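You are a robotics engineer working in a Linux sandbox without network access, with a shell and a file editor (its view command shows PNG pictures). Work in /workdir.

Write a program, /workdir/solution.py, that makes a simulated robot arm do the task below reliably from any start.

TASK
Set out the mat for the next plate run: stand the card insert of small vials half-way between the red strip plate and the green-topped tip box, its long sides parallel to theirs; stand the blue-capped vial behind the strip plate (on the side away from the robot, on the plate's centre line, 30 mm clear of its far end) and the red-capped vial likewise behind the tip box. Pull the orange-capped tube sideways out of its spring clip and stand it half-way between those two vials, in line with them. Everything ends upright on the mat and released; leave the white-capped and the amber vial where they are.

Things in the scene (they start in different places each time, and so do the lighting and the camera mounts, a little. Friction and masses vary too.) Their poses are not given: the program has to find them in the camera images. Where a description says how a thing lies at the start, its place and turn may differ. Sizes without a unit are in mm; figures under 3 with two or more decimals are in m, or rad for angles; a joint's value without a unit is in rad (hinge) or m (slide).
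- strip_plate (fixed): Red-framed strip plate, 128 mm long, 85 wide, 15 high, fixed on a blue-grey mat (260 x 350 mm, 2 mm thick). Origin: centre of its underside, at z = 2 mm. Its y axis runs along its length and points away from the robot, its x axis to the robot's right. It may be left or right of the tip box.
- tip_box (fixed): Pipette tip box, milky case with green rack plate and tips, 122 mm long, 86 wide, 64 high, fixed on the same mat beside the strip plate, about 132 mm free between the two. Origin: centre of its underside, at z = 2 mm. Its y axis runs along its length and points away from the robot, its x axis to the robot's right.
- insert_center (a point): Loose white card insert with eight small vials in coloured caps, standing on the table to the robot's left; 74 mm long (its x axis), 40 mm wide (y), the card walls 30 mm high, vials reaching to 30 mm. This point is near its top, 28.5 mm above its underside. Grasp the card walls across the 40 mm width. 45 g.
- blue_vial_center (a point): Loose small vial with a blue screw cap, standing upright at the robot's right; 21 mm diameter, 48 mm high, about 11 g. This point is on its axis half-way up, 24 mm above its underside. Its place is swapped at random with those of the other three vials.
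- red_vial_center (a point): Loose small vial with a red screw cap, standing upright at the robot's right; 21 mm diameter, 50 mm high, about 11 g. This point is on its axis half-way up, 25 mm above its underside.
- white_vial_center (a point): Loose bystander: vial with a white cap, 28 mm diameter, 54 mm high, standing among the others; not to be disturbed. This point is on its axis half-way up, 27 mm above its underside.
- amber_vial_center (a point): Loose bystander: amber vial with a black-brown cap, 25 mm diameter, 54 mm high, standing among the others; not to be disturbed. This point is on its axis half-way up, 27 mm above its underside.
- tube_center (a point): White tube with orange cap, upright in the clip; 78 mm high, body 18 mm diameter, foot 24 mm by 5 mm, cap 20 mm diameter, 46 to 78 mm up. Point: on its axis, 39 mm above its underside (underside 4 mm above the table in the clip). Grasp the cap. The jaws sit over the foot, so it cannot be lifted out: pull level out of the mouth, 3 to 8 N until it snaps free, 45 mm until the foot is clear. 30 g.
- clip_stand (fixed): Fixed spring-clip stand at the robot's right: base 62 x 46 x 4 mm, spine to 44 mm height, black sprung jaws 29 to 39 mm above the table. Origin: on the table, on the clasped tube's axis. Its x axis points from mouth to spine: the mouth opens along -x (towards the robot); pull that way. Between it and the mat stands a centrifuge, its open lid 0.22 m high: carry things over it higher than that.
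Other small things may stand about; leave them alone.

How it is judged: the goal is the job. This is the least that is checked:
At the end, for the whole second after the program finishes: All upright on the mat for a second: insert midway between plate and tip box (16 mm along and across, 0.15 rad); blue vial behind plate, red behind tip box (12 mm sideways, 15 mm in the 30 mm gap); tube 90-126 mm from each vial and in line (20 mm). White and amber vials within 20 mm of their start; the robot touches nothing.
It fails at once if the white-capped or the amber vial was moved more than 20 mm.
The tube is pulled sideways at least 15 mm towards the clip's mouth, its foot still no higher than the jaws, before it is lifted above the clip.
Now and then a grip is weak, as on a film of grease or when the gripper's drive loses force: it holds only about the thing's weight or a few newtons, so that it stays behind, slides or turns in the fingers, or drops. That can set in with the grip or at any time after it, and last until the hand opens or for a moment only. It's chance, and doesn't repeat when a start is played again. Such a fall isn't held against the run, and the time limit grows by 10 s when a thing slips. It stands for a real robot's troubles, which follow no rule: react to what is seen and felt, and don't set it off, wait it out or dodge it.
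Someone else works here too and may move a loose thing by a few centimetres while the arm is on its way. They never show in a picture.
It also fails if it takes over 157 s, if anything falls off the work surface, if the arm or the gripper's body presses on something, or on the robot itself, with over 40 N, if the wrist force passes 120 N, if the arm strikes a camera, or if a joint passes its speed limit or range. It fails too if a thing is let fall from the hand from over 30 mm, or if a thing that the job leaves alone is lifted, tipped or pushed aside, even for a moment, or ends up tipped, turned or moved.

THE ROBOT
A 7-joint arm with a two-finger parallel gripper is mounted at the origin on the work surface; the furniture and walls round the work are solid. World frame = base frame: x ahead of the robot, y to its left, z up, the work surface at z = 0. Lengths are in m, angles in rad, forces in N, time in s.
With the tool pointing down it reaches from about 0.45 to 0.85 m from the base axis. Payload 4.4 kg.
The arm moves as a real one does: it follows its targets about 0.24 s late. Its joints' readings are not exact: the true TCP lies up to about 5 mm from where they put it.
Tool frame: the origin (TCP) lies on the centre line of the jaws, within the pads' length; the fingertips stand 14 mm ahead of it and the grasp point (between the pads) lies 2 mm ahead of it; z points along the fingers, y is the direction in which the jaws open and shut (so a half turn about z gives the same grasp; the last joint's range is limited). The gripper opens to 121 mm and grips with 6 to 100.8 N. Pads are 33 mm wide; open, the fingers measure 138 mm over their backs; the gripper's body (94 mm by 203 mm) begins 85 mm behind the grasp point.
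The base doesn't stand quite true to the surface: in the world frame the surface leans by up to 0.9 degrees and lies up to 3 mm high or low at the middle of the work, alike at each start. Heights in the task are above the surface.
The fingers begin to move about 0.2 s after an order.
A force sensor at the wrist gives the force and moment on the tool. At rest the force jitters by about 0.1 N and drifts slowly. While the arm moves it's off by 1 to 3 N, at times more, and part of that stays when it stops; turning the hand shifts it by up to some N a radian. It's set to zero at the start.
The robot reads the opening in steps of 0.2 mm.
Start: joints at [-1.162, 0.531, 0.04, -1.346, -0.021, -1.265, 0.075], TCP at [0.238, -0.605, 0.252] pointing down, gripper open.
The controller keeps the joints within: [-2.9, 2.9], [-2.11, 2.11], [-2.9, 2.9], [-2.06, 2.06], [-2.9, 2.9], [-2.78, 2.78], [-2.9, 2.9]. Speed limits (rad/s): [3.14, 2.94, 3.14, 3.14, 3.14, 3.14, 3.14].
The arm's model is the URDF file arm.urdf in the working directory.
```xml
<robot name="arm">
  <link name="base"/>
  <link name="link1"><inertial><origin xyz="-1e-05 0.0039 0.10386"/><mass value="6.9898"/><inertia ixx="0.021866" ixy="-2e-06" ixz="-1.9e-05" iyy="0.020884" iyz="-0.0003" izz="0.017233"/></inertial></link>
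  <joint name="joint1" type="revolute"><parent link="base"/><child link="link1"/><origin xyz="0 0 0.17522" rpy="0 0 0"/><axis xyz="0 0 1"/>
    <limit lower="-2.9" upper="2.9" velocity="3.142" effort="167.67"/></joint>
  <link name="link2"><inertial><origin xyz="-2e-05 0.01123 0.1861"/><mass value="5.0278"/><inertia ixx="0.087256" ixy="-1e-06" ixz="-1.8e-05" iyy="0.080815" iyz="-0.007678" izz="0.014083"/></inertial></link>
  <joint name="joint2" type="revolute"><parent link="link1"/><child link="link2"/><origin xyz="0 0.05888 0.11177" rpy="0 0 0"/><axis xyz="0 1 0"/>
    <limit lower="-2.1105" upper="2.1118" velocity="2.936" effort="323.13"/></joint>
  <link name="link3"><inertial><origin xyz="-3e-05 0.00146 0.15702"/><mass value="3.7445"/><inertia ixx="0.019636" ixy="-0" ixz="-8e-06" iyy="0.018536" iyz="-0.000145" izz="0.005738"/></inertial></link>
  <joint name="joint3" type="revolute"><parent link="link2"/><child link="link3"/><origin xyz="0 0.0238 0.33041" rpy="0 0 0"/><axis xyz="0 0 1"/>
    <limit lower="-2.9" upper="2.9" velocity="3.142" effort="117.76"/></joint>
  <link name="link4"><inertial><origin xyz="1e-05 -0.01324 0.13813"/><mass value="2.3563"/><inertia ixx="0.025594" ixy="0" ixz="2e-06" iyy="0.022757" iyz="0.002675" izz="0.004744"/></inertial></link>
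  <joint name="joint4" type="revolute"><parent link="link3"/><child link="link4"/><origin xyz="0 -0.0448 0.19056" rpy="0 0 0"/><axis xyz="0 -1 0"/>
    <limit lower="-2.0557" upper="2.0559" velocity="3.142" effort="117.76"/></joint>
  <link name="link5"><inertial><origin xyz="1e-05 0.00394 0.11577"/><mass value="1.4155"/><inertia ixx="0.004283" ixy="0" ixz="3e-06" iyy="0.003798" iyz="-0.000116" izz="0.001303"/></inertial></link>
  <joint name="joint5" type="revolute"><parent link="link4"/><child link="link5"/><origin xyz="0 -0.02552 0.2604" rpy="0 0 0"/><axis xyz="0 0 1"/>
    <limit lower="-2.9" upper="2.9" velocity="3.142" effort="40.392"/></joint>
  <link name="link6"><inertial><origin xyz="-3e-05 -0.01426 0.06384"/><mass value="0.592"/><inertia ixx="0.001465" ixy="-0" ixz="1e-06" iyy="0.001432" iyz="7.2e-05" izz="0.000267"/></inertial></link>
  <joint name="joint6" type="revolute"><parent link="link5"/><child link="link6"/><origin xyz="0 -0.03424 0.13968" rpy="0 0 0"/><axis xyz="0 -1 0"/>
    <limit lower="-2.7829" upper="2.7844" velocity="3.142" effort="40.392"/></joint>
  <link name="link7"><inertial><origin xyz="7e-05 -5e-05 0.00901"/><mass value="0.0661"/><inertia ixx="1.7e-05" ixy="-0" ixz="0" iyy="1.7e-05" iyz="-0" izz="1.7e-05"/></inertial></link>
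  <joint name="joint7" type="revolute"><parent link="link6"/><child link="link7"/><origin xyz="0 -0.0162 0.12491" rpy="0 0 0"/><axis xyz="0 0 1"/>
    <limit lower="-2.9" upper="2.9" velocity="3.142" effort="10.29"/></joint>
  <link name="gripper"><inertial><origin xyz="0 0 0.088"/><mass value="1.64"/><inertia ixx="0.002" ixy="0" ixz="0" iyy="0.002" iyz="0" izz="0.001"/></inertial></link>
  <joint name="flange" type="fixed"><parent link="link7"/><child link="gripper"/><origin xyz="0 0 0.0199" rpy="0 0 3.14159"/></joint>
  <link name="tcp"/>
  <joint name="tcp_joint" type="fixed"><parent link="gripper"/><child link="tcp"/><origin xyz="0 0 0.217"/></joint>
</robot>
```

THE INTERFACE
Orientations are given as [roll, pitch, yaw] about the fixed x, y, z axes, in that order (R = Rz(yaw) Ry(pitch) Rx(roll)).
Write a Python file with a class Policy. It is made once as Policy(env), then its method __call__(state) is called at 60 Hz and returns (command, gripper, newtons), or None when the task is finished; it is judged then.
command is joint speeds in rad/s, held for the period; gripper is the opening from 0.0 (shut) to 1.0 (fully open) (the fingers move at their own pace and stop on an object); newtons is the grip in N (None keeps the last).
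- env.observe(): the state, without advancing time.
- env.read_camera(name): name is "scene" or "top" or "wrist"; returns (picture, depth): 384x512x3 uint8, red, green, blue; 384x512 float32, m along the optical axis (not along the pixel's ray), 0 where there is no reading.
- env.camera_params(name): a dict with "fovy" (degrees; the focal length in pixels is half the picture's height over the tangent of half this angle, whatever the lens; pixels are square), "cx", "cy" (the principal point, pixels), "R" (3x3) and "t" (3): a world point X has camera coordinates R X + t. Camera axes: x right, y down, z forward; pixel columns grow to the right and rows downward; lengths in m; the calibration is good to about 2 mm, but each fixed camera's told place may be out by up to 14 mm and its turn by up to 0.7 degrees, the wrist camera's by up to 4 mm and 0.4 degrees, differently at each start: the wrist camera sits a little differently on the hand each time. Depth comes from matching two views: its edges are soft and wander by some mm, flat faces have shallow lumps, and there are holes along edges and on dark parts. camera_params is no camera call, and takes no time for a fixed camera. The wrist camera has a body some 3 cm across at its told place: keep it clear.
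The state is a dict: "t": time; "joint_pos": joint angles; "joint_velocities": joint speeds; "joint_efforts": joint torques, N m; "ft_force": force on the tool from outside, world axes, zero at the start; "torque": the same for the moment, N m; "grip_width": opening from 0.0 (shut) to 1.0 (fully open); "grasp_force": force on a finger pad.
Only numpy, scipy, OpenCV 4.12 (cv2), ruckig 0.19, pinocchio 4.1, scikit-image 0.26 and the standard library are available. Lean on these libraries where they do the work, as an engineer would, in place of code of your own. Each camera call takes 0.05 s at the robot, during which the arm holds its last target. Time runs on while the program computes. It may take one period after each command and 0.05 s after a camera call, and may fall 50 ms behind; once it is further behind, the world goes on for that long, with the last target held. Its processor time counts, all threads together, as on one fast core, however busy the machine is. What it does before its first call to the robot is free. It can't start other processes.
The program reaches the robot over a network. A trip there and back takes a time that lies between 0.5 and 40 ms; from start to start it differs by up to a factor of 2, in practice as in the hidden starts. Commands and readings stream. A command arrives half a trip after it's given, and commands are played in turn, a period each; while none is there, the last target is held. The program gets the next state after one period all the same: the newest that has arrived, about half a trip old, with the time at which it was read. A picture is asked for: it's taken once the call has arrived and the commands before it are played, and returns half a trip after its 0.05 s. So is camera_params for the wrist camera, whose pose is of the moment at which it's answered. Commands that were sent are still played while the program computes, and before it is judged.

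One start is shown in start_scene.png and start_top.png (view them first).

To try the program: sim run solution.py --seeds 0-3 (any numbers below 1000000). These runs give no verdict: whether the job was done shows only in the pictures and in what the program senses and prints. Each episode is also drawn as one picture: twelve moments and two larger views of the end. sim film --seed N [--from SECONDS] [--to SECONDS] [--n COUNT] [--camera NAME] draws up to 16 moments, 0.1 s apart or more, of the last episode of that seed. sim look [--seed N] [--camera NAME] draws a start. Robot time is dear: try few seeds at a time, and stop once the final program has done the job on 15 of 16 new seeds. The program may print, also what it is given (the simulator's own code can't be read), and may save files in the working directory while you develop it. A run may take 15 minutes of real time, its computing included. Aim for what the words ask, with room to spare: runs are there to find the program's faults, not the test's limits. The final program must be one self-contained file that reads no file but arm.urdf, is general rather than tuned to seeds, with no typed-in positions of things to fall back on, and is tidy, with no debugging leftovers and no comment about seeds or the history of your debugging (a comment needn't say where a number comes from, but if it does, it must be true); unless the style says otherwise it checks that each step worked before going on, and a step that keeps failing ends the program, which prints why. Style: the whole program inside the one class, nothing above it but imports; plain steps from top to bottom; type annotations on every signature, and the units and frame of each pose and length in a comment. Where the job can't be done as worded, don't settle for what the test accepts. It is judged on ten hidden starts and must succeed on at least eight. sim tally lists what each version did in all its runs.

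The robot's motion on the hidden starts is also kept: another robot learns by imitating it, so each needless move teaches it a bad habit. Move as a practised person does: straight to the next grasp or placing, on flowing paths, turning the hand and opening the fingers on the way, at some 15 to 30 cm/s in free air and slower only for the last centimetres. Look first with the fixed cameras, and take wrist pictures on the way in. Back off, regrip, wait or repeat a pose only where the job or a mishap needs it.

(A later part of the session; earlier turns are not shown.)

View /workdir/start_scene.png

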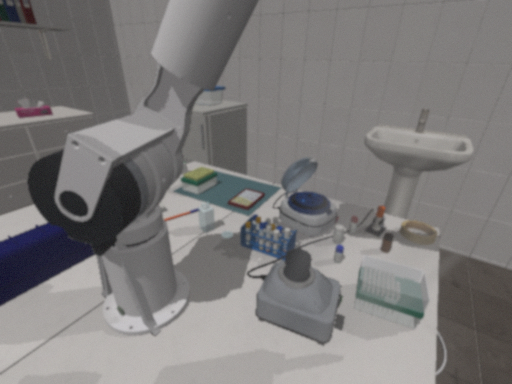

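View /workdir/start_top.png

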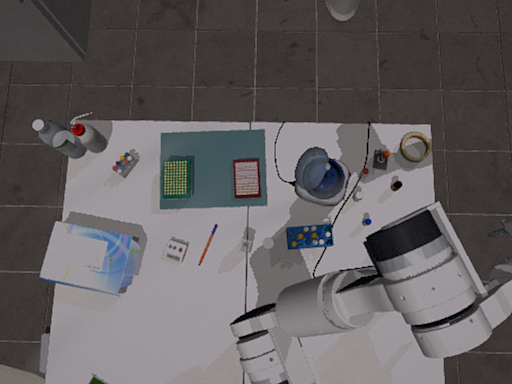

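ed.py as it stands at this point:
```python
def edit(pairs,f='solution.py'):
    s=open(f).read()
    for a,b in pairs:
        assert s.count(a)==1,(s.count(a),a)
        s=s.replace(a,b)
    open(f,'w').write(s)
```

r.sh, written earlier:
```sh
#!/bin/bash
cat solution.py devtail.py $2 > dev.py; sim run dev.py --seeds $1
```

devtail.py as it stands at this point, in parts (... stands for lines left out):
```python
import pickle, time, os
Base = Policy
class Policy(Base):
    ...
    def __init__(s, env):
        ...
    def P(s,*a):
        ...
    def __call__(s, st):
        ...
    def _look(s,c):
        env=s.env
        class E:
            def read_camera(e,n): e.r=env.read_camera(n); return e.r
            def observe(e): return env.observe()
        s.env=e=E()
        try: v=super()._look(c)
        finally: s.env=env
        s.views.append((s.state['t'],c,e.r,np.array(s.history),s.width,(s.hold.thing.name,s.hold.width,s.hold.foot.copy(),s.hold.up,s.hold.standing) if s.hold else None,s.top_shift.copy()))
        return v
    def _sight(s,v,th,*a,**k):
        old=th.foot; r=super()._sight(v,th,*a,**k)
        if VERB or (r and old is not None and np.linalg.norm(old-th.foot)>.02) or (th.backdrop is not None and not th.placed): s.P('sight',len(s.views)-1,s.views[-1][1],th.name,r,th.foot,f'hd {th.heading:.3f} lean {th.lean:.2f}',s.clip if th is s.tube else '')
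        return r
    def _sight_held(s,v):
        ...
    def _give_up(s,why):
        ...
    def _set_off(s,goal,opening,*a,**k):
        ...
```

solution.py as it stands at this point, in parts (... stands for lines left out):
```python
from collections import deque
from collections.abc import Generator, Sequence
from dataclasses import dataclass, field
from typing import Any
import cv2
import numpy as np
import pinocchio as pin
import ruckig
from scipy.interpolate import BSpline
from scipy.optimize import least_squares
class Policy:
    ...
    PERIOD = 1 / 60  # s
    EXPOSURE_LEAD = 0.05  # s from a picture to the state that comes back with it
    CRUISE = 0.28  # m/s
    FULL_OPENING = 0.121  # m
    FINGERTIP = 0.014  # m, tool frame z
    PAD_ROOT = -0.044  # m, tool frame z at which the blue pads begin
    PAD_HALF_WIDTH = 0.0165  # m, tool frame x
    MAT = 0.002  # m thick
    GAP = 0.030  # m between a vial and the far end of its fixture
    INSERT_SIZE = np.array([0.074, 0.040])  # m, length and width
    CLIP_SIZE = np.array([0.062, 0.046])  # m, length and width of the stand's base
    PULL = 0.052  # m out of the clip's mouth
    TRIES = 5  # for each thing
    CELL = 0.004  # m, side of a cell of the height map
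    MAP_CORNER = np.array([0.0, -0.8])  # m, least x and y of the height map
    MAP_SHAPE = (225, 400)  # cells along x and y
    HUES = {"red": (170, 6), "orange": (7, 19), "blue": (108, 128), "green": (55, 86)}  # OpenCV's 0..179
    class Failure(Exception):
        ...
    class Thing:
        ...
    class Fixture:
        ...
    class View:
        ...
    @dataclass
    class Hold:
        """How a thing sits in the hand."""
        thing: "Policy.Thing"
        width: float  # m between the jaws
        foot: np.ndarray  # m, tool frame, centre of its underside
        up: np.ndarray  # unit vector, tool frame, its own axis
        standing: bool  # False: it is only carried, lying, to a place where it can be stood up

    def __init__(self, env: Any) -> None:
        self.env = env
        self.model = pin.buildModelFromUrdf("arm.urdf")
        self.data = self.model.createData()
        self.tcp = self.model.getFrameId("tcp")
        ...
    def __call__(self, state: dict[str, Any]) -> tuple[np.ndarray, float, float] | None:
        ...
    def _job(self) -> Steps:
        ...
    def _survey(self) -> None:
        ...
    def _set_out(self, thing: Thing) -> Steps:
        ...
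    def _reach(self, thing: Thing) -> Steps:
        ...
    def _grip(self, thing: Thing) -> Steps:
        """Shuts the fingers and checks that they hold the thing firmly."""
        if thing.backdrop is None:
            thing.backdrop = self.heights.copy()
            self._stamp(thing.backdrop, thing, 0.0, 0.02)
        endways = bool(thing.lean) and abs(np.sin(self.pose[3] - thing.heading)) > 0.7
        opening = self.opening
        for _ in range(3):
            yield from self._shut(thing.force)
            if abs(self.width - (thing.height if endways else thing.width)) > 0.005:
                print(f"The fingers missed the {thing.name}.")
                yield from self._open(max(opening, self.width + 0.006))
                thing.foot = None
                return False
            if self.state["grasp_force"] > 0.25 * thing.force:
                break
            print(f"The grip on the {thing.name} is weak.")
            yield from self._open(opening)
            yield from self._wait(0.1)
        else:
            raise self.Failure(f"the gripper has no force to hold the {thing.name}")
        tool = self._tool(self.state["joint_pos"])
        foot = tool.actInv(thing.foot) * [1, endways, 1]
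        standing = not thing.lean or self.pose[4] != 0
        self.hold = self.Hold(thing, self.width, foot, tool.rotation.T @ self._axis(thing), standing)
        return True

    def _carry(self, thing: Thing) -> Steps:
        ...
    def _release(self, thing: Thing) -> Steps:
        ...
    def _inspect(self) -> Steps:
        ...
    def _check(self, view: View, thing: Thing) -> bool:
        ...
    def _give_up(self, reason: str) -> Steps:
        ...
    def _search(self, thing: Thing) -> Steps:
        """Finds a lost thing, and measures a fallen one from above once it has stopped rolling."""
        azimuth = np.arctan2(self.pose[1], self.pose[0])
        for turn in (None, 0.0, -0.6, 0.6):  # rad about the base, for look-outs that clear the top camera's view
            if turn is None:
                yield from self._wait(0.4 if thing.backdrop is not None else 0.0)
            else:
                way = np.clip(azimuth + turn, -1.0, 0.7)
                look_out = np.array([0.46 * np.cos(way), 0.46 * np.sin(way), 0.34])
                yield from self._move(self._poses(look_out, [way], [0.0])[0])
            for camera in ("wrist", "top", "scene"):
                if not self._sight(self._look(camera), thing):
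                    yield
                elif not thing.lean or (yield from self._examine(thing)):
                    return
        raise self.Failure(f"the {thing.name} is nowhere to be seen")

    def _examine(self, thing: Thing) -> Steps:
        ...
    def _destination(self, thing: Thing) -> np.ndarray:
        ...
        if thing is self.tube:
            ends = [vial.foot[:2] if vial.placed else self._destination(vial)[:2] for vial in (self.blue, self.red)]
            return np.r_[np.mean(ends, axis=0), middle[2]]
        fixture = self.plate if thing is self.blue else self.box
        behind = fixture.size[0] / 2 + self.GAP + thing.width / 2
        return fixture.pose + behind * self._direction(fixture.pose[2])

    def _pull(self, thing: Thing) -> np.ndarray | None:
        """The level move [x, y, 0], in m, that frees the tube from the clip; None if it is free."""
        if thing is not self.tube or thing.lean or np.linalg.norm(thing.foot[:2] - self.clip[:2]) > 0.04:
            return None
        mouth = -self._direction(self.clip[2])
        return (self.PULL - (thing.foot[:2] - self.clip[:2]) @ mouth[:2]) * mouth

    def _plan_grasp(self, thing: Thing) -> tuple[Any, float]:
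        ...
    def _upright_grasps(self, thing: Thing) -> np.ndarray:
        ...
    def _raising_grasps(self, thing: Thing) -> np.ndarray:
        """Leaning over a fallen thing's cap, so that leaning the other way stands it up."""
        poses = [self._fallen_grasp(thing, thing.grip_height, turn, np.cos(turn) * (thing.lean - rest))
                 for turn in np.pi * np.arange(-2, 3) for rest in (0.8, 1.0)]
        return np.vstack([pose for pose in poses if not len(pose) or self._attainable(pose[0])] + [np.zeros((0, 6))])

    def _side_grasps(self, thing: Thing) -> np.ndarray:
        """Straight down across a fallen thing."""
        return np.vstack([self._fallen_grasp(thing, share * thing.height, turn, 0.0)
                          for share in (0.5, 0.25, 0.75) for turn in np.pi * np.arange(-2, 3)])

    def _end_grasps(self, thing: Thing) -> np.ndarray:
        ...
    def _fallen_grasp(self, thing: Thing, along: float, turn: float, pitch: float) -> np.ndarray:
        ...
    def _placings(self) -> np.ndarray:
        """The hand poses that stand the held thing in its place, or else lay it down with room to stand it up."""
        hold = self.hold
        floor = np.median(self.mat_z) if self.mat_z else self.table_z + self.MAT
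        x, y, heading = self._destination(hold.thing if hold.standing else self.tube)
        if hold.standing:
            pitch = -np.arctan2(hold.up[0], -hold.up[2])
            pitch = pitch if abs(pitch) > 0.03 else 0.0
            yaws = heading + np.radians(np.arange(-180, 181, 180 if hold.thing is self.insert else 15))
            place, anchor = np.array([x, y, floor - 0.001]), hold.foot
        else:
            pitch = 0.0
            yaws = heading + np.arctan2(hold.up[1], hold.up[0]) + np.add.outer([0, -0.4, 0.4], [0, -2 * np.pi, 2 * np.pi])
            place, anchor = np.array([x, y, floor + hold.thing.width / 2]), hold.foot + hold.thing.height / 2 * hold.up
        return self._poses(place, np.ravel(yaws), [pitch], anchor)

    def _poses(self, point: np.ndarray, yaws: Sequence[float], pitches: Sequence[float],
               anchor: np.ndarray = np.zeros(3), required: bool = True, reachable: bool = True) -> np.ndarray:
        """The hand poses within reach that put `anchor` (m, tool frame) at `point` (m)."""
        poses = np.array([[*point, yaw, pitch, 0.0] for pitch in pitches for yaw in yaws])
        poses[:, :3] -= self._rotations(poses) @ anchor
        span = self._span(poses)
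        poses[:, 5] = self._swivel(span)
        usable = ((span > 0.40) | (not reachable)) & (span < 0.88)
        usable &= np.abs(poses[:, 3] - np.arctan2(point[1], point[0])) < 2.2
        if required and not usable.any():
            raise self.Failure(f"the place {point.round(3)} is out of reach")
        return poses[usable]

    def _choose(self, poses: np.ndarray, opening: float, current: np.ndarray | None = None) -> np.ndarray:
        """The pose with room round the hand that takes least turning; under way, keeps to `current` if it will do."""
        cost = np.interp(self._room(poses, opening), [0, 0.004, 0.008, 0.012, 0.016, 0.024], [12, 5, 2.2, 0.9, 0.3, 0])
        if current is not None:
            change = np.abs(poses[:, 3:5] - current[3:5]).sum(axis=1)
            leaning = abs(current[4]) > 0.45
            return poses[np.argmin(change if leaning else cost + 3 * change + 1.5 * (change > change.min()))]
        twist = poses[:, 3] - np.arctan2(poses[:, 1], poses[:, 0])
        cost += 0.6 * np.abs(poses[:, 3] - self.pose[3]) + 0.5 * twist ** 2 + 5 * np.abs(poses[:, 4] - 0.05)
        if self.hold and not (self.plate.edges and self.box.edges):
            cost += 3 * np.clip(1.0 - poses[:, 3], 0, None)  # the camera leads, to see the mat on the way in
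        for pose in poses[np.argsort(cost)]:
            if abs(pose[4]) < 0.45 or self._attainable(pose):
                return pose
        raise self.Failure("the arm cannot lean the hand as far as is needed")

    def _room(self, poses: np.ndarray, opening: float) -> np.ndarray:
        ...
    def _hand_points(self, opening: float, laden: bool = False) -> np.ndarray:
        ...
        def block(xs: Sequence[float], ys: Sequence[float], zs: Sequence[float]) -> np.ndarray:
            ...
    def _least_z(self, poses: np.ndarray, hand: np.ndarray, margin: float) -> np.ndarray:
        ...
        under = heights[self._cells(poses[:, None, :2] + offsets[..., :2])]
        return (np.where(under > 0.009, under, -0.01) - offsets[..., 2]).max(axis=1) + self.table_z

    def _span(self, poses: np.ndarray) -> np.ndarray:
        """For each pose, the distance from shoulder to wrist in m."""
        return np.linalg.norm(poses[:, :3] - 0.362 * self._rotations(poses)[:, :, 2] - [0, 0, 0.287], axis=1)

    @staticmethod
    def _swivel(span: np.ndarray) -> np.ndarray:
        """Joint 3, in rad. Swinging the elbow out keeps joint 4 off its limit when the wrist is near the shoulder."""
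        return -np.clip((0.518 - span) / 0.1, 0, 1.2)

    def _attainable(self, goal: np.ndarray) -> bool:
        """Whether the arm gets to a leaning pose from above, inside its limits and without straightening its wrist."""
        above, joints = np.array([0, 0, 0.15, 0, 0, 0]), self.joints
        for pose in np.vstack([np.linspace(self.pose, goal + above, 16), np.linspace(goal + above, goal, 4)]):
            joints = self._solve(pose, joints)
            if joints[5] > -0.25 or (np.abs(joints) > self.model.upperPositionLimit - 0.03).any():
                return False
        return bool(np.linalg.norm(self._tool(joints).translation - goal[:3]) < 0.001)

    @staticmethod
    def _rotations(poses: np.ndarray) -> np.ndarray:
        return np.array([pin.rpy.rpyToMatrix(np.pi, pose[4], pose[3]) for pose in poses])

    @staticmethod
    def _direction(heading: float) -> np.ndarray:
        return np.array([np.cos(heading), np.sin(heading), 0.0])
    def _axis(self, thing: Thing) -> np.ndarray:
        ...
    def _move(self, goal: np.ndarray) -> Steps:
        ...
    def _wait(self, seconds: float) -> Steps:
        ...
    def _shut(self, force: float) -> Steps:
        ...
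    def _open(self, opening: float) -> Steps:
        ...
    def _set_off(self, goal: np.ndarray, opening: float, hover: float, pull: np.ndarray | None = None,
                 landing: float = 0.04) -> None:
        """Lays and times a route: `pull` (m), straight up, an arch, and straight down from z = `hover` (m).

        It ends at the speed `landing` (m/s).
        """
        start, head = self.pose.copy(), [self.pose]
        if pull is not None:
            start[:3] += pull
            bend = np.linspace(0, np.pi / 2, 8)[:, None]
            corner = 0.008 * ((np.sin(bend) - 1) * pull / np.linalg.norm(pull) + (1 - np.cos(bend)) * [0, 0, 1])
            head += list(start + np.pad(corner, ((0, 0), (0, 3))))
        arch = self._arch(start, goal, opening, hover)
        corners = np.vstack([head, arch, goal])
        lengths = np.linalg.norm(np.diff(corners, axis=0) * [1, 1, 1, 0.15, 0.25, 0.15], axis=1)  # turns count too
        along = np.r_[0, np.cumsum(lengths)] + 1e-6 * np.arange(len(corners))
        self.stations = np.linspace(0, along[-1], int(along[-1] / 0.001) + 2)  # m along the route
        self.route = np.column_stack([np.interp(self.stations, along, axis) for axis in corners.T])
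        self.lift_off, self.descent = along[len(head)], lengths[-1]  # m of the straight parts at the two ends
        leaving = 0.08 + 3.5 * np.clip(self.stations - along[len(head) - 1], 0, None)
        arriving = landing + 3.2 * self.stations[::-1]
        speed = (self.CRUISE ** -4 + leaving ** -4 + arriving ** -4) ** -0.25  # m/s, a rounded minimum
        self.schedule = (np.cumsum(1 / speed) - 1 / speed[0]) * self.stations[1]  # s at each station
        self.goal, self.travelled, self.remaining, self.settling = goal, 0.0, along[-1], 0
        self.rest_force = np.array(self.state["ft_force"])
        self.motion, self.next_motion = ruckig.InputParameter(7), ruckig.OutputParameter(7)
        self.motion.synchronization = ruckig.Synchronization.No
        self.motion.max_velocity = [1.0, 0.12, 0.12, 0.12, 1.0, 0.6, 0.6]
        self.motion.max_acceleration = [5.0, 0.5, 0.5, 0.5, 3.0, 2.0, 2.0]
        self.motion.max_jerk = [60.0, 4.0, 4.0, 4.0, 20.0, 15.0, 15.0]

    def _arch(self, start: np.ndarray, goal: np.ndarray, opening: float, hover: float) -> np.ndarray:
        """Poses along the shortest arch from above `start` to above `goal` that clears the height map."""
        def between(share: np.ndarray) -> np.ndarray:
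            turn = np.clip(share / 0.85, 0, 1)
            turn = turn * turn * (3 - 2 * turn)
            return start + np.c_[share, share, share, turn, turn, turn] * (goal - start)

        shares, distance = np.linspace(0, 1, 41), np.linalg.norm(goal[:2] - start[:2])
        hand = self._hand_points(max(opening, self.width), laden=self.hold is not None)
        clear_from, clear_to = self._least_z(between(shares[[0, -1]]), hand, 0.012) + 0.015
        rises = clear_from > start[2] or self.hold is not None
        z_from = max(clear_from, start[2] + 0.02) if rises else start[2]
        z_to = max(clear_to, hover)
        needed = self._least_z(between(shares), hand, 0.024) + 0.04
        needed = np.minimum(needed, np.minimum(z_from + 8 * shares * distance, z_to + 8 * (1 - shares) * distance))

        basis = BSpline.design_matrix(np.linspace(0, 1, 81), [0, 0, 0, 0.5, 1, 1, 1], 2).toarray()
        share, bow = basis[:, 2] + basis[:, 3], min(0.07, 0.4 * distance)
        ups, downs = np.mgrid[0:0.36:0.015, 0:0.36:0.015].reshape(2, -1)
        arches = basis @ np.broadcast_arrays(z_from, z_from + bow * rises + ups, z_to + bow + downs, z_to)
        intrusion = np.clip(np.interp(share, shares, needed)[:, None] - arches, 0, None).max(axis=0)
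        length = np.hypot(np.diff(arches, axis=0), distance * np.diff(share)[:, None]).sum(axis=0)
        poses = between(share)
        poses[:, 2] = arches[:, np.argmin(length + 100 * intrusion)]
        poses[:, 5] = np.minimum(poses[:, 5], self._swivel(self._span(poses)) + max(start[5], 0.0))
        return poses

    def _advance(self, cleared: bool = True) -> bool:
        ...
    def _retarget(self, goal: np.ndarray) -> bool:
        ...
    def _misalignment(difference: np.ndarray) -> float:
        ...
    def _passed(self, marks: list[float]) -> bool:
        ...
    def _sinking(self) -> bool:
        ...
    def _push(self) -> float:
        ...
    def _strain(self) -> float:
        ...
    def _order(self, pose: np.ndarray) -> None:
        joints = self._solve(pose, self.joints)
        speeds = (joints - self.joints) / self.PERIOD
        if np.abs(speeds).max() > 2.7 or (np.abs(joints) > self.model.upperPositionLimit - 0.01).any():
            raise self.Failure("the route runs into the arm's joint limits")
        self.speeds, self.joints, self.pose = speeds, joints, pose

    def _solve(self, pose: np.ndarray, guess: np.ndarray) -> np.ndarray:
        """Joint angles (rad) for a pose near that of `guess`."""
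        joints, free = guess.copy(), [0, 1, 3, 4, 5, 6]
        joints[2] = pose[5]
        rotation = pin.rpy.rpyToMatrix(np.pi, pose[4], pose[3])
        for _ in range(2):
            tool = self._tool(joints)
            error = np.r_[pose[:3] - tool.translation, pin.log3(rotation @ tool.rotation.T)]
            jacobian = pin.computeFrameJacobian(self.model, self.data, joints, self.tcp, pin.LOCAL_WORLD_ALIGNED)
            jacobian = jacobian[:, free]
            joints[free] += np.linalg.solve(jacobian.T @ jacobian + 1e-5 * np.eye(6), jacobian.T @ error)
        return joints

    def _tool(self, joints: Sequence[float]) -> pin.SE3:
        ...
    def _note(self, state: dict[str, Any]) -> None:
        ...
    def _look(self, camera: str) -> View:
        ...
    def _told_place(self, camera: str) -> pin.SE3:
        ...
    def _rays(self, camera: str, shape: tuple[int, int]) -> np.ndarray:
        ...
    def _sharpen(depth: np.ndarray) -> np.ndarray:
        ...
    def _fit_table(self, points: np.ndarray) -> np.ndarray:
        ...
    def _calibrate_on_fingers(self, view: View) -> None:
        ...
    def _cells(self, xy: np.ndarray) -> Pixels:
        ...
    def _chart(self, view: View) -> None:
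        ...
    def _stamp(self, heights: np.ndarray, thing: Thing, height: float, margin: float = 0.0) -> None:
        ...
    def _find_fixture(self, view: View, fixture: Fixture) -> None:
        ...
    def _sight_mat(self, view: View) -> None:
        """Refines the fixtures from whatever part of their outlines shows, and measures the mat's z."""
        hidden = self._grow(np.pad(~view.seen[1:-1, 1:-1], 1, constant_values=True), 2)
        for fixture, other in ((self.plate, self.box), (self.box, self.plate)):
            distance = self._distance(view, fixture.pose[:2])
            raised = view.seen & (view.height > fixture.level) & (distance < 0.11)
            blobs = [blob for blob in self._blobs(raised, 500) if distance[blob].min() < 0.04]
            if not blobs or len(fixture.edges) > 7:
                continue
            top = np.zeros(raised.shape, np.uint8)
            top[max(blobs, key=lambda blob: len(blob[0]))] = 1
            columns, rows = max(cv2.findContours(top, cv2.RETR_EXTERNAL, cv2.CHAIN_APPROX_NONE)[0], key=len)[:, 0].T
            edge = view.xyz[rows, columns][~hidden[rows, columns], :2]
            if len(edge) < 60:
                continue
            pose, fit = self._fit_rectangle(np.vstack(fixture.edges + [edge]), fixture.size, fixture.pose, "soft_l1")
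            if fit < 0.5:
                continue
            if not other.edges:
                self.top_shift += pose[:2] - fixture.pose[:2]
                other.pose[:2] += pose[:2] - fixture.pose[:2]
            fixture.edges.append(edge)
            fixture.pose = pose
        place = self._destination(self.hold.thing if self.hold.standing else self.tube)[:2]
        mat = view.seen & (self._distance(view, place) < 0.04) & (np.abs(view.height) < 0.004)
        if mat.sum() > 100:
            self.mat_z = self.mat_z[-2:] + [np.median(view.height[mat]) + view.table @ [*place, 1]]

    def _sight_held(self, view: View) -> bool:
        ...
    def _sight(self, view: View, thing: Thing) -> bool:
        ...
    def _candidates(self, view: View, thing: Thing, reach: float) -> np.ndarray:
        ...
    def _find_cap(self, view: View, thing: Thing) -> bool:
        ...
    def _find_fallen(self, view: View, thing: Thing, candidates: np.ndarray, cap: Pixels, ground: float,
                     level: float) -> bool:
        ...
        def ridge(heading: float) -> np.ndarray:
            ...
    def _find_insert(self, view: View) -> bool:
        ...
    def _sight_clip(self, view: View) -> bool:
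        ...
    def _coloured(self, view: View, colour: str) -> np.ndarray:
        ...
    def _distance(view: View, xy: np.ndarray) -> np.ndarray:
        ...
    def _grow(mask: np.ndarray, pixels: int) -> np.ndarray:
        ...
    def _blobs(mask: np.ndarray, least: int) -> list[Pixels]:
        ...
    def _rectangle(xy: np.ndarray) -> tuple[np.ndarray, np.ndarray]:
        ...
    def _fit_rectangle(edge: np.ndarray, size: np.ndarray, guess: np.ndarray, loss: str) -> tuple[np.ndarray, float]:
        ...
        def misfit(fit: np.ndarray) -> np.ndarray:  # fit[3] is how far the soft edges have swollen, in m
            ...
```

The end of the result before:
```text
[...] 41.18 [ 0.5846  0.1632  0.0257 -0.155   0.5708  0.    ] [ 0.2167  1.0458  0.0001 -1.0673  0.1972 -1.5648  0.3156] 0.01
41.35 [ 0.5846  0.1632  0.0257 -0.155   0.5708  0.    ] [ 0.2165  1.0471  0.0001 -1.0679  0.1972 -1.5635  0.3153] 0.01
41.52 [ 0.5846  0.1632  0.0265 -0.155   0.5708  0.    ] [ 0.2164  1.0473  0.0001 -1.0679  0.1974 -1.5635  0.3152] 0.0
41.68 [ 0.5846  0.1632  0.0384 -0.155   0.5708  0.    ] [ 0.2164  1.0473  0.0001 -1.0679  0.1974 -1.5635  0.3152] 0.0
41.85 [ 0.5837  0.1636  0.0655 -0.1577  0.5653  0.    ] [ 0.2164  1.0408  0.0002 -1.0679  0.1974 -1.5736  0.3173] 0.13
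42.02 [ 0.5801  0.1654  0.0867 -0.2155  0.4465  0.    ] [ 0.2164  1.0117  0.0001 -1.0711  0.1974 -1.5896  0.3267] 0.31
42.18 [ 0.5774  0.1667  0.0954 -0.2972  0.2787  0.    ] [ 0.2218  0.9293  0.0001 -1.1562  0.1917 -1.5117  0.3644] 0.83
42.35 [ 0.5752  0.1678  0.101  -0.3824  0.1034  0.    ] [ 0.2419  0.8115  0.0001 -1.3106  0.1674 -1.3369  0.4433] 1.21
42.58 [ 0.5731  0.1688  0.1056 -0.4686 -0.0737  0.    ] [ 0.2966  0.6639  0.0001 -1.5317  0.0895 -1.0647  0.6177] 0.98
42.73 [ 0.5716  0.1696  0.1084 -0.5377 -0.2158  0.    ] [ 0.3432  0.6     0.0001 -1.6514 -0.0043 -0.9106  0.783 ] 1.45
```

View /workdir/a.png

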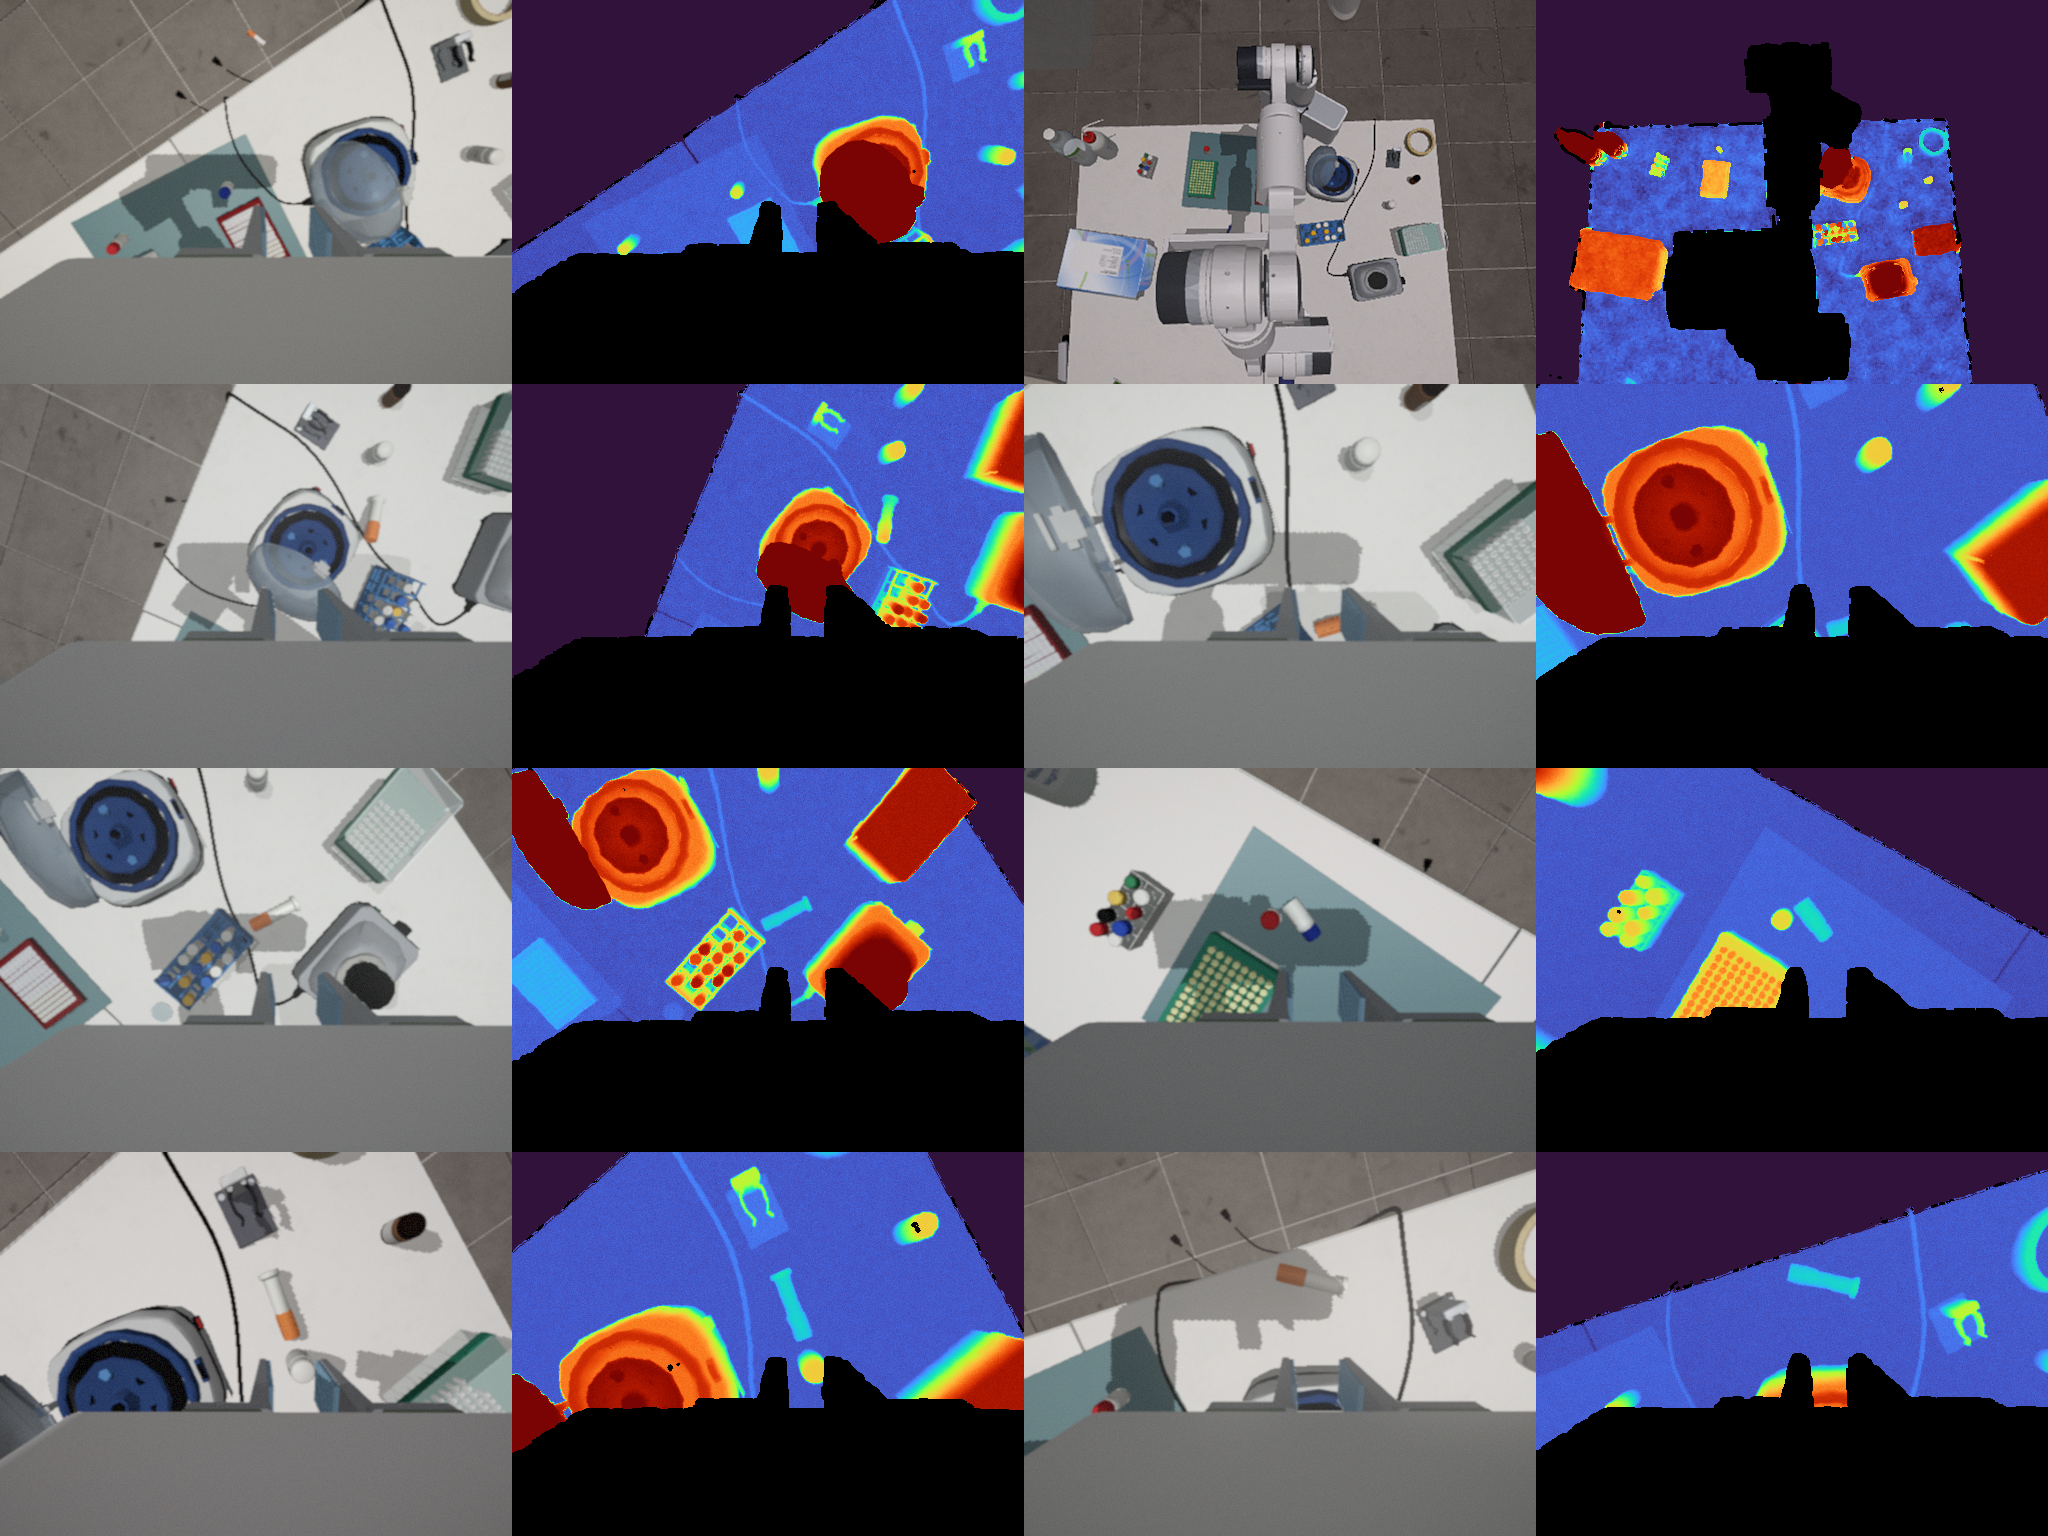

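```bash
cd /workdir; python3 - <<'E'
from ed import edit
s=open('solution.py').read()
a=s.index("    def _attainable"); b=s.index("    @staticmethod\n    def _rotations")
s=s[:a]+'''    def _attainable(self, goal: np.ndarray) -> bool:
        """Whether the arm gets to a steeply leaning or far turned pose inside its limits and with a bent wrist."""
        if abs(goal[4]) < self.STEEP and abs(goal[3] - np.arctan2(goal[1], goal[0])) < 2.2:
            return True
        above = np.array([0, 0, 0.12, 0, 0, 0])
        poses = np.vstack([self._between(self.pose + above, goal + above, np.linspace(0, 1, 25)), goal])
        joints = self._follow(poses)
        inside = (np.abs(joints) < self.model.upperPositionLimit - 0.025).all() and (joints[:, 5] < -0.22).all()
        return bool(inside and np.linalg.norm(self._tool(joints[-1]).translation - goal[:3]) < 0.003)

'''+s[b:]
a=s.index("        def between(share"); b=s.index("        hand = self._hand_points(max(opening")
s=s[:a]+'''        shares, turn = np.linspace(0, 1, 41), np.abs(goal[3:5] - start[3:5]).sum()
        distance = max(np.linalg.norm(goal[:2] - start[:2]), 0.08 * turn)
        track = self._between(start, goal, shares)
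'''+s[b:]
open('solution.py','w').write(s)
edit([
("between(shares[[0, -1]])","track[[0, -1]]"),("self._least_z(between(shares),","self._least_z(track,"),
("""        poses = between(share)
        poses[:, 2] = arches[:, np.argmin(length + 100 * intrusion)]
        poses[:, 5] = np.minimum(poses[:, 5], self._swivel(self._span(poses)) + max(start[5], 0.0))
        return poses
""","""        return self._between(start, goal, share, arches[:, np.argmin(length + 100 * intrusion)])

    def _between(self, start: np.ndarray, goal: np.ndarray, share: np.ndarray,
                 z: np.ndarray | None = None) -> np.ndarray:
        \"\"\"Poses at shares of the way from `start` to `goal`, at `z` (m). A steep hand straightens before it turns.\"\"\"
        def ease(begin: float, end: float) -> np.ndarray:
            part = np.clip((share - begin) / (end - begin), 0, 1)
            return part * part * (3 - 2 * part)

        turn = ease(0.0, 0.85)
        poses = start + np.c_[share, share, share, turn, turn, turn] * (goal - start)
        if max(abs(start[4]), abs(goal[4])) > self.STEEP:
            poses[:, 3] = start[3] + ease(0.2, 0.8) * (goal[3] - start[3])
            poses[:, 4] = start[4] * (1 - ease(0.0, 0.45)) + goal[4] * ease(0.55, 1.0)
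        poses[:, 2] = poses[:, 2] if z is None else z
        poses[:, 5] = np.minimum(poses[:, 5], self._swivel(self._span(poses)) + max(start[5], 0.0))
        return poses
"""),
("""        lengths = np.linalg.norm(np.diff(corners, axis=0) * [1, 1, 1, 0.15, 0.25, 0.15], axis=1)  # turns count too
""","""        turns = np.abs(np.diff(self._follow(corners), axis=0)).max(axis=1)  # rad, of the joint that moves most
        lengths = np.maximum(np.linalg.norm(np.diff(corners[:, :3], axis=0), axis=1), 0.2 * turns)
"""),
("    def _solve(self","""    def _follow(self, poses: np.ndarray) -> np.ndarray:
        \"\"\"Joint angles (rad) along a series of poses that starts near the ordered one.\"\"\"
        series = [self.joints]
        for pose in poses:
            series.append(self._solve(pose, series[-1]))
        return np.array(series[1:])

    def _solve(self"""),
("    TRIES = 5 ","    STEEP = 0.45  # rad of pitch, used only to stand up a fallen thing\n    TRIES = 5 "),
("abs(current[4]) > 0.45","abs(current[4]) > self.STEEP"),
("if abs(pose[4]) < 0.45 or self._attainable(pose):","if self._attainable(pose):"),
("np.arctan2(point[1], point[0])) < 2.2","np.arctan2(point[1], point[0])) < 2.75"),
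("standing = not thing.lean or self.pose[4] != 0","standing = not thing.lean or abs(self.pose[4]) > self.STEEP"),
("""        return np.vstack([self._fallen_grasp(thing, share * thing.height, turn, 0.0)
                          for share in (0.5, 0.25, 0.75) for turn in np.pi * np.arange(-2, 3)])""",
"""        return np.vstack([self._fallen_grasp(thing, share * thing.height, turn, pitch) for pitch in (0.0, 0.3, -0.3)
                          for share in (0.5, 0.25, 0.75) for turn in np.pi * np.arange(-2, 3)])"""),
("Straight down across a fallen thing.","From above, across a fallen thing."),
("""            pitch = 0.0
            yaws = heading + np.arctan2(hold.up[1], hold.up[0]) + np.add.outer([0, -0.4, 0.4], [0, -2 * np.pi, 2 * np.pi])
""","""            pitch = hold.pitch
            outwards = np.arctan2(y, x) + np.arctan2(hold.up[1], hold.up[0])  # the yaw with the cap away from the base
            yaws = outwards + np.add.outer([0, -0.45, 0.45], [0, -2 * np.pi, 2 * np.pi])
"""),
("        standing: bool  #","        pitch: float  # rad, of the hand when it gripped\n        standing: bool  #"),
("tool.rotation.T @ self._axis(thing), standing)","tool.rotation.T @ self._axis(thing), self.pose[4], standing)"),
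("x, y, heading = self._destination(hold.thing if hold.standing else self.tube)","x, y, heading = self._landing_place()"),
("self._destination(self.hold.thing if self.hold.standing else self.tube)[:2]","self._landing_place()[:2]"),
("    def _pull(self","""    def _landing_place(self) -> np.ndarray:
        \"\"\"[x, y, heading] where the held thing goes; the tube's place, while it is free, has most room to lie in.\"\"\"
        return self._destination(self.hold.thing if self.hold.standing or self.tube.placed else self.tube)

    def _pull(self"""),
("""for camera in ("wrist", "top", "scene"):
                if not self._sight""","""for camera in ("top", "scene") if thing.backdrop is None else ("wrist", "top"):
                if not self._sight"""),
("                 for turn in np.pi * np.arange(-2, 3) for rest in (0.8, 1.0)]","                 for turn in np.pi * np.arange(-2, 3) for rest in (0.8, 1.0) if thing.lean - rest > self.STEEP]"),
])
edit([("s.hold.up,s.hold.standing","s.hold.up,s.hold.pitch,s.hold.standing"),(" or (th.backdrop is not None and not th.placed)"," or (th.backdrop is not None and not th.placed and (not r or th.lean or old is None))"),("gf[:8]","gf[:3]")],'devtail.py')
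E
./r.sh 11-15 drop.py
```

```text
seed 11: ran (44.36 s, 0.1 s of it while the program computed)
  peaks (forces smoothed over 0.04 s; joint_speed as a share of its limit): {'wrist_N': 10.22, 'joint_speed': 0.43}
  printed:
    8.38 sight 12 top red vial True [ 0.34   -0.2678  0.0027] hd 0.000 lean 0.00 
    13.97 give up at [ 0.3403 -0.2598  0.1143  0.0001  0.     -0.7742] 0.654
    The red vial has slipped from the fingers or is stuck.
    14.98 sight 19 wrist red vial True [ 0.3378 -0.2625 -0.0035] hd 0.000 lean 0.00 
    21.05 sight 29 top insert True [0.5613 0.4083 0.0022] hd 0.091 lean 0.00 
    26.74 FORCED DROP tube [ 0.5086 -0.3467  0.1332 -1.7603  0.      0.    ]
    27.21 give up at [ 0.5109 -0.3184  0.2503 -1.7425  0.      0.    ] 0.662
    The tube has slipped from the fingers or is stuck.
    28.21 sight 36 wrist tube True [ 0.5076 -0.3447 -0.0015] hd 0.000 lean 0.00 [ 0.5595 -0.3583 -0.1896]
    28.21 go [ 0.5076 -0.3447  0.0605 -1.309   0.     -0.    ] len 0.23 top 0.283 op 0.040 room 0.024
    30.62 go [ 0.5507  0.1723  0.0617 -0.4228  0.     -0.    ] len 0.85 top 0.327 op 0.034 room 0.024
    35.32 go [ 0.5608  0.4089  0.0245  0.0768  0.     -0.    ] len 0.43 top 0.185 op 0.060 room 0.016
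    38.49 go [ 0.4487  0.1885  0.0278 -0.1583  0.     -0.206 ] len 0.40 top 0.134 op 0.057 room 0.024
    41.58 go [ 0.4487  0.1885  0.1503 -0.1583  0.     -0.2116] len 0.13 top 0.150 op 0.057 room 0.024
    The mat is set out.
    42.90 END insert True [ 0.09   -1.3098] 0.003 1
    42.90 END blue vial True [-0.4259 -3.144 ]  1
    42.90 END red vial True [-0.6201  1.212 ]  2
    42.90 END tube True [-0.3242  1.5318]  2
    saved 308
    grip events [(13.47, 11.1, 20.2), (13.49, 6.2, 20.3), (13.84, 0.2, 19.1)] maxF (12.3, 25.7)
seed 12: ran (62.3 s, 0.08 s of it while the program computed)
  peaks (forces smoothed over 0.04 s; joint_speed as a share of its limit): {'wrist_N': 7.56, 'joint_speed': 0.45}
  printed:
    15.94 FORCED DROP blue vial [ 0.4755 -0.1063  0.2983 -0.1652  0.      0.    ]
    16.28 held True [-0.0008 -0.      0.0291] [-0.0008 -0.      0.0563]
    16.40 give up at [ 0.51   -0.0062  0.2803 -0.1296  0.      0.    ] 0.305
    The blue vial has slipped from the fingers or is stuck.
    17.47 sight 20 wrist blue vial True [0.59   0.3193 0.0152] hd -2.024 lean 1.57 
    17.47 go [ 0.5394  0.2771  0.1452  0.4746  0.     -0.    ] len 0.30 top 0.275 op 0.036 room 0.024
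    19.59 sight 21 wrist blue vial True [0.589  0.3201 0.0148] hd -2.048 lean 1.57 
    20.14 sight 22 wrist blue vial True [0.5892 0.3204 0.0148] hd -2.058 lean 1.57 
    20.14 go [ 0.5724  0.2886  0.0208  1.084   0.     -0.    ] len 0.23 top 0.145 op 0.041 room 0.008
    22.29 go [ 0.5698  0.2219  0.0232  3.071   0.     -0.    ] len 0.62 top 0.148 op 0.036 room 0.024
    26.64 sight 29 wrist blue vial True [0.5335 0.2235 0.0177] hd -0.088 lean 1.57 
    26.64 go [ 0.5156  0.2048  0.1477  0.3781  0.     -0.    ] len 0.66 top 0.190 op 0.036 room 0.024
    30.02 sight 30 wrist blue vial True [0.5337 0.2242 0.0143] hd -0.079 lean 1.57 
    30.58 sight 31 wrist blue vial True [0.5336 0.2243 0.0144] hd -0.082 lean 1.57 
    30.58 go [ 0.5615  0.222   0.0271 -0.0815  0.5708 -0.    ] len 0.29 top 0.148 op 0.041 room 0.024
    32.92 go [ 0.545   0.1257  0.0325 -1.1709 -1.0021 -0.    ] len 0.68 top 0.132 op 0.036 room 0.012
    33.40 give up at [ 0.561   0.2192  0.0777 -0.0815  0.5637  0.    ] 0.629
    The blue vial has slipped from the fingers or is stuck.
    34.40 sight 32 wrist blue vial True [0.5341 0.2243 0.0149] hd -0.092 lean 1.57 
    34.40 go [ 0.5162  0.2054  0.1449  0.3788  0.     -0.    ] len 0.13 top 0.158 op 0.036 room 0.024
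    35.89 sight 33 wrist blue vial True [0.5328 0.2245 0.0144] hd -0.079 lean 1.57 
    36.44 sight 34 wrist blue vial True [0.5327 0.2246 0.0144] hd -0.089 lean 1.57 
    36.44 go [ 0.5606  0.2221  0.0271 -0.0893  0.5708 -0.    ] len 0.29 top 0.145 op 0.041 room 0.024
    38.77 go [ 0.545   0.1257  0.0325 -1.1709 -1.002  -0.    ] len 0.68 top 0.132 op 0.036 room 0.012
    42.87 go [ 0.5428 -0.2989  0.065  -1.5708  0.     -0.    ] len 0.82 top 0.269 op 0.040 room 0.024
    47.73 go [ 0.5583  0.2226  0.0626 -0.1135  0.     -0.    ] len 0.90 top 0.327 op 0.034 room 0.024
    53.11 go [ 0.5029  0.4572  0.0257 -0.1385  0.     -0.    ] len 0.44 top 0.187 op 0.060 room 0.008
    56.30 go [ 0.4569  0.2325  0.0281 -0.1135  0.     -0.    ] len 0.44 top 0.173 op 0.057 room 0.024
    59.54 go [ 0.4569  0.2325  0.1507 -0.1135  0.      0.    ] len 0.13 top 0.151 op 0.057 room 0.024
    The mat is set out.
    60.87 END insert True [1.1796 0.0905] -0.002 1
    60.87 END blue vial True [-4.6951  0.7866]  4
    60.87 END red vial True [-1.325   0.4963]  1
    60.87 END tube True [0.1673 1.3896]  1
    saved 937
    grip events [(4.65, 12.4, 20.3), (16.16, 0.4, 20.7), (16.18, 0.0, 21.4)] maxF (8.6, 48.0)
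seed 13: ran (47.53 s, 0.14 s of it while the program computed)
  peaks (forces smoothed over 0.04 s; joint_speed as a share of its limit): {'wrist_N': 10.45, 'joint_speed': 0.45}; upsets: ['insert was moved 32 mm at 16.6 s']
  printed:
    24.97 FORCED DROP tube [ 0.4936 -0.2746  0.2907 -1.6388  0.      0.    ]
    25.42 give up at [ 0.5068 -0.1641  0.3304 -1.289   0.      0.    ] 0.517
    The tube has slipped from the fingers or is stuck.
    26.43 sight 31 wrist tube True [ 0.5464 -0.2019  0.0092] hd -0.391 lean 1.57 [ 0.5377 -0.3433 -0.1326]
    26.43 go [ 0.5403 -0.2011  0.238  -0.3563  0.     -0.    ] len 0.22 top 0.328 op 0.034 room 0.024
    28.24 sight 32 wrist tube True [ 0.5528 -0.1777  0.0092] hd -0.465 lean 1.57 [ 0.5377 -0.3433 -0.1326]
    28.79 sight 33 wrist tube True [ 0.5528 -0.1773  0.0092] hd -0.474 lean 1.57 [ 0.5377 -0.3433 -0.1326]
    28.79 go [ 0.608  -0.2055  0.0224 -0.4735  0.5708 -0.    ] len 0.32 top 0.243 op 0.040 room 0.024
    31.26 go [ 0.558   0.2016  0.063   2.0038 -1.0019 -0.    ] len 1.04 top 0.283 op 0.033 room 0.024
    36.42 sight 39 top insert True [0.4661 0.4849 0.0016] hd 0.139 lean 0.00 
    36.62 go [ 0.4661  0.4849  0.0236  0.1394  0.     -0.    ] len 0.90 top 0.214 op 0.056 room 0.004
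    41.41 go [ 0.4501  0.2231  0.0273 -0.0906  0.     -0.0535] len 0.45 top 0.166 op 0.057 room 0.024
    44.71 go [ 0.4501  0.2231  0.15   -0.0906  0.     -0.058 ] len 0.13 top 0.150 op 0.057 room 0.024
    The mat is set out.
    46.02 END insert True [ 1.2121 -0.7529] -0.001 1
    46.02 END blue vial True [0.3173 1.6019]  1
    46.02 END red vial True [-0.5367 -1.9849]  1
    46.02 END tube True [ 1.8406 -3.2278]  2
    saved 189
    grip events [(25.18, 1.1, 18.2), (25.2, 0.0, 19.0), (25.22, 0.0, 19.4)] maxF (11.6, 23.4)
seed 14: ran (33.28 s, 0.09 s of it while the program computed)
  peaks (forces smoothed over 0.04 s; joint_speed as a share of its limit): {'wrist_N': 8.58, 'joint_speed': 0.43}
  printed:
    23.81 FORCED DROP tube [ 0.5138 -0.2491  0.3232 -1.2492  0.      0.    ]
    24.26 give up at [ 0.5309 -0.1305  0.3229 -0.8897  0.      0.    ] 0.432
    The tube has slipped from the fingers or is stuck.
    25.27 sight 31 wrist tube False None hd 0.000 lean 0.00 [ 0.5492 -0.3506  0.1706]
    25.33 sight 32 top tube False None hd 0.000 lean 0.00 [ 0.5492 -0.3506  0.1706]
    25.35 go [ 0.4533 -0.0784  0.34   -0.1712  0.     -0.    ] len 0.15 top 0.358 op 0.034 room 0.024
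    26.77 sight 33 wrist tube False None hd 0.000 lean 0.00 [ 0.5492 -0.3506  0.1706]
    26.84 sight 34 top tube False None hd 0.000 lean 0.00 [ 0.5492 -0.3506  0.1706]
    26.86 go [ 0.3299 -0.3206  0.34   -0.7712  0.     -0.    ] len 0.30 top 0.387 op 0.034 room 0.024
    28.82 sight 35 wrist tube False None hd 0.000 lean 0.00 [ 0.5492 -0.3506  0.1706]
    28.90 sight 36 top tube False None hd 0.000 lean 0.00 [ 0.5492 -0.3506  0.1706]
    28.92 go [ 0.4184  0.1913  0.34    0.4288  0.     -0.    ] len 0.54 top 0.387 op 0.034 room 0.024
    31.75 sight 37 wrist tube False None hd 0.000 lean 0.00 [ 0.5492 -0.3506  0.1706]
    31.82 sight 38 top tube False None hd 0.000 lean 0.00 [ 0.5492 -0.3506  0.1706]
    Stopped: the tube is nowhere to be seen.
    31.84 END insert False [137.3401 215.3065] -0.424 0
    31.84 END blue vial True [1.8344 3.2478]  1
    31.84 END red vial True [ 1.8512 -0.5458]  1
    saved 752
    grip events [(24.02, 1.1, 18.2), (24.04, 0.0, 19.0), (24.06, 0.0, 19.4)] maxF (9.6, 22.0)
seed 15: ran (56.29 s, 0.12 s of it while the program computed)
  peaks (forces smoothed over 0.04 s; joint_speed as a share of its limit): {'wrist_N': 62.12, 'joint_speed': 0.42}
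  printed:
    26.44 held True [-0.0005  0.      0.0632] [-0.0005  0.      0.0672]
    26.59 FORCED DROP tube [ 0.5462  0.0251  0.2903 -0.4622  0.      0.    ]
    27.05 give up at [ 0.5571  0.1144  0.2379 -0.3943  0.      0.    ] 0.183
    The tube has slipped from the fingers or is stuck.
    28.07 sight 33 wrist tube True [0.5823 0.1788 0.0111] hd -0.691 lean 1.57 [ 0.5489 -0.3796 -0.2026]
    28.07 go [ 0.5687  0.143   0.1411  0.2463  0.     -0.    ] len 0.15 top 0.208 op 0.034 room 0.024
    29.66 sight 34 wrist tube True [0.5858 0.1823 0.0114] hd -0.712 lean 1.57 [ 0.5489 -0.3796 -0.2026]
    30.23 sight 35 wrist tube True [0.5856 0.1823 0.0114] hd -0.711 lean 1.57 [ 0.5489 -0.3796 -0.2026]
    30.23 go [0.623  0.166  0.0179 0.8598 0.     0.    ] len 0.21 top 0.141 op 0.098 room 0.024
    32.29 go [ 0.5656  0.1792  0.0219  1.4087  0.     -0.    ] len 0.27 top 0.114 op 0.094 room 0.016
    35.42 sight 42 wrist tube True [0.5255 0.1773 0.0135] hd -0.168 lean 1.57 [ 0.5489 -0.3796 -0.2026]
    35.42 go [ 0.5209  0.1578  0.1435  0.2941  0.     -0.    ] len 0.31 top 0.161 op 0.094 room 0.024
    37.61 sight 43 wrist tube True [0.5239 0.1728 0.0127] hd -0.162 lean 1.57 [ 0.5489 -0.3796 -0.2026]
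    38.17 sight 44 wrist tube True [0.5246 0.1729 0.0127] hd -0.166 lean 1.57 [ 0.5489 -0.3796 -0.2026]
    38.17 go [ 0.5438  0.1697  0.0192 -0.1657  0.     -0.    ] len 0.21 top 0.144 op 0.040 room 0.012
    40.23 go [ 0.5446  0.1697  0.0214 -0.1621  0.     -0.    ] len 0.10 top 0.070 op 0.037 room 0.008
    42.37 sight 49 wrist tube True [0.5299 0.174  0.0137] hd -0.146 lean 1.57 [ 0.5489 -0.3796 -0.2026]
    42.37 go [ 0.5253  0.1555  0.1437  0.2878  0.     -0.    ] len 0.16 top 0.148 op 0.037 room 0.024
    43.99 sight 50 wrist tube True [0.5267 0.1739 0.0128] hd -0.141 lean 1.57 [ 0.5489 -0.3796 -0.2026]
    44.56 sight 51 wrist tube True [0.5268 0.1741 0.0128] hd -0.147 lean 1.57 [ 0.5489 -0.3796 -0.2026]
    44.56 go [ 0.5461  0.1713  0.0236 -0.1471  0.3    -0.    ] len 0.15 top 0.144 op 0.040 room 0.012
    46.41 go [ 0.5444  0.1697  0.0257 -0.1618  0.3    -0.    ] len 0.12 top 0.082 op 0.037 room 0.016
    48.82 sight 56 wrist tube True [0.5278 0.1737 0.0141] hd -0.177 lean 1.57 [ 0.5489 -0.3796 -0.2026]
    48.82 go [ 0.523   0.1541  0.1441  0.2865  0.     -0.    ] len 0.15 top 0.154 op 0.037 room 0.024
    50.42 sight 57 wrist tube True [0.5251 0.1736 0.0128] hd -0.176 lean 1.57 [ 0.5489 -0.3796 -0.2026]
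    50.98 sight 58 wrist tube True [0.5251 0.1733 0.0127] hd -0.170 lean 1.57 [ 0.5489 -0.3796 -0.2026]
    50.98 go [ 0.5443  0.17    0.0192 -0.1698  0.     -0.    ] len 0.17 top 0.144 op 0.040 room 0.012
    52.91 go [ 0.5446  0.1697  0.0215 -0.1619  0.     -0.    ] len 0.10 top 0.071 op 0.037 room 0.008
    Stopped: the tube is not in place after 5 tries.
    54.81 END insert False [ 76.3207 242.2156] 0.112 0
    54.81 END blue vial True [-0.4117 -1.0187]  1
    54.81 END red vial True [ 0.534  -0.2717]  1
    54.81 END tube False [-37.7388   6.5604]  6
    saved 214
    grip events [(23.57, 22.4, 17.8), (23.59, 12.5, 17.9), (23.61, 7.0, 18.1)] maxF (66.8, 41.8)
seed 11 drawn, picture: /workdir/pics/film_32_11.png
seed 12 drawn, picture: /workdir/pics/film_32_12.png
seed 13 drawn, picture: /workdir/pics/film_32_13.png
seed 14 drawn, picture: /workdir/pics/film_32_14.png
seed 15 drawn, picture: /workdir/pics/film_32_15.png
5 run
```

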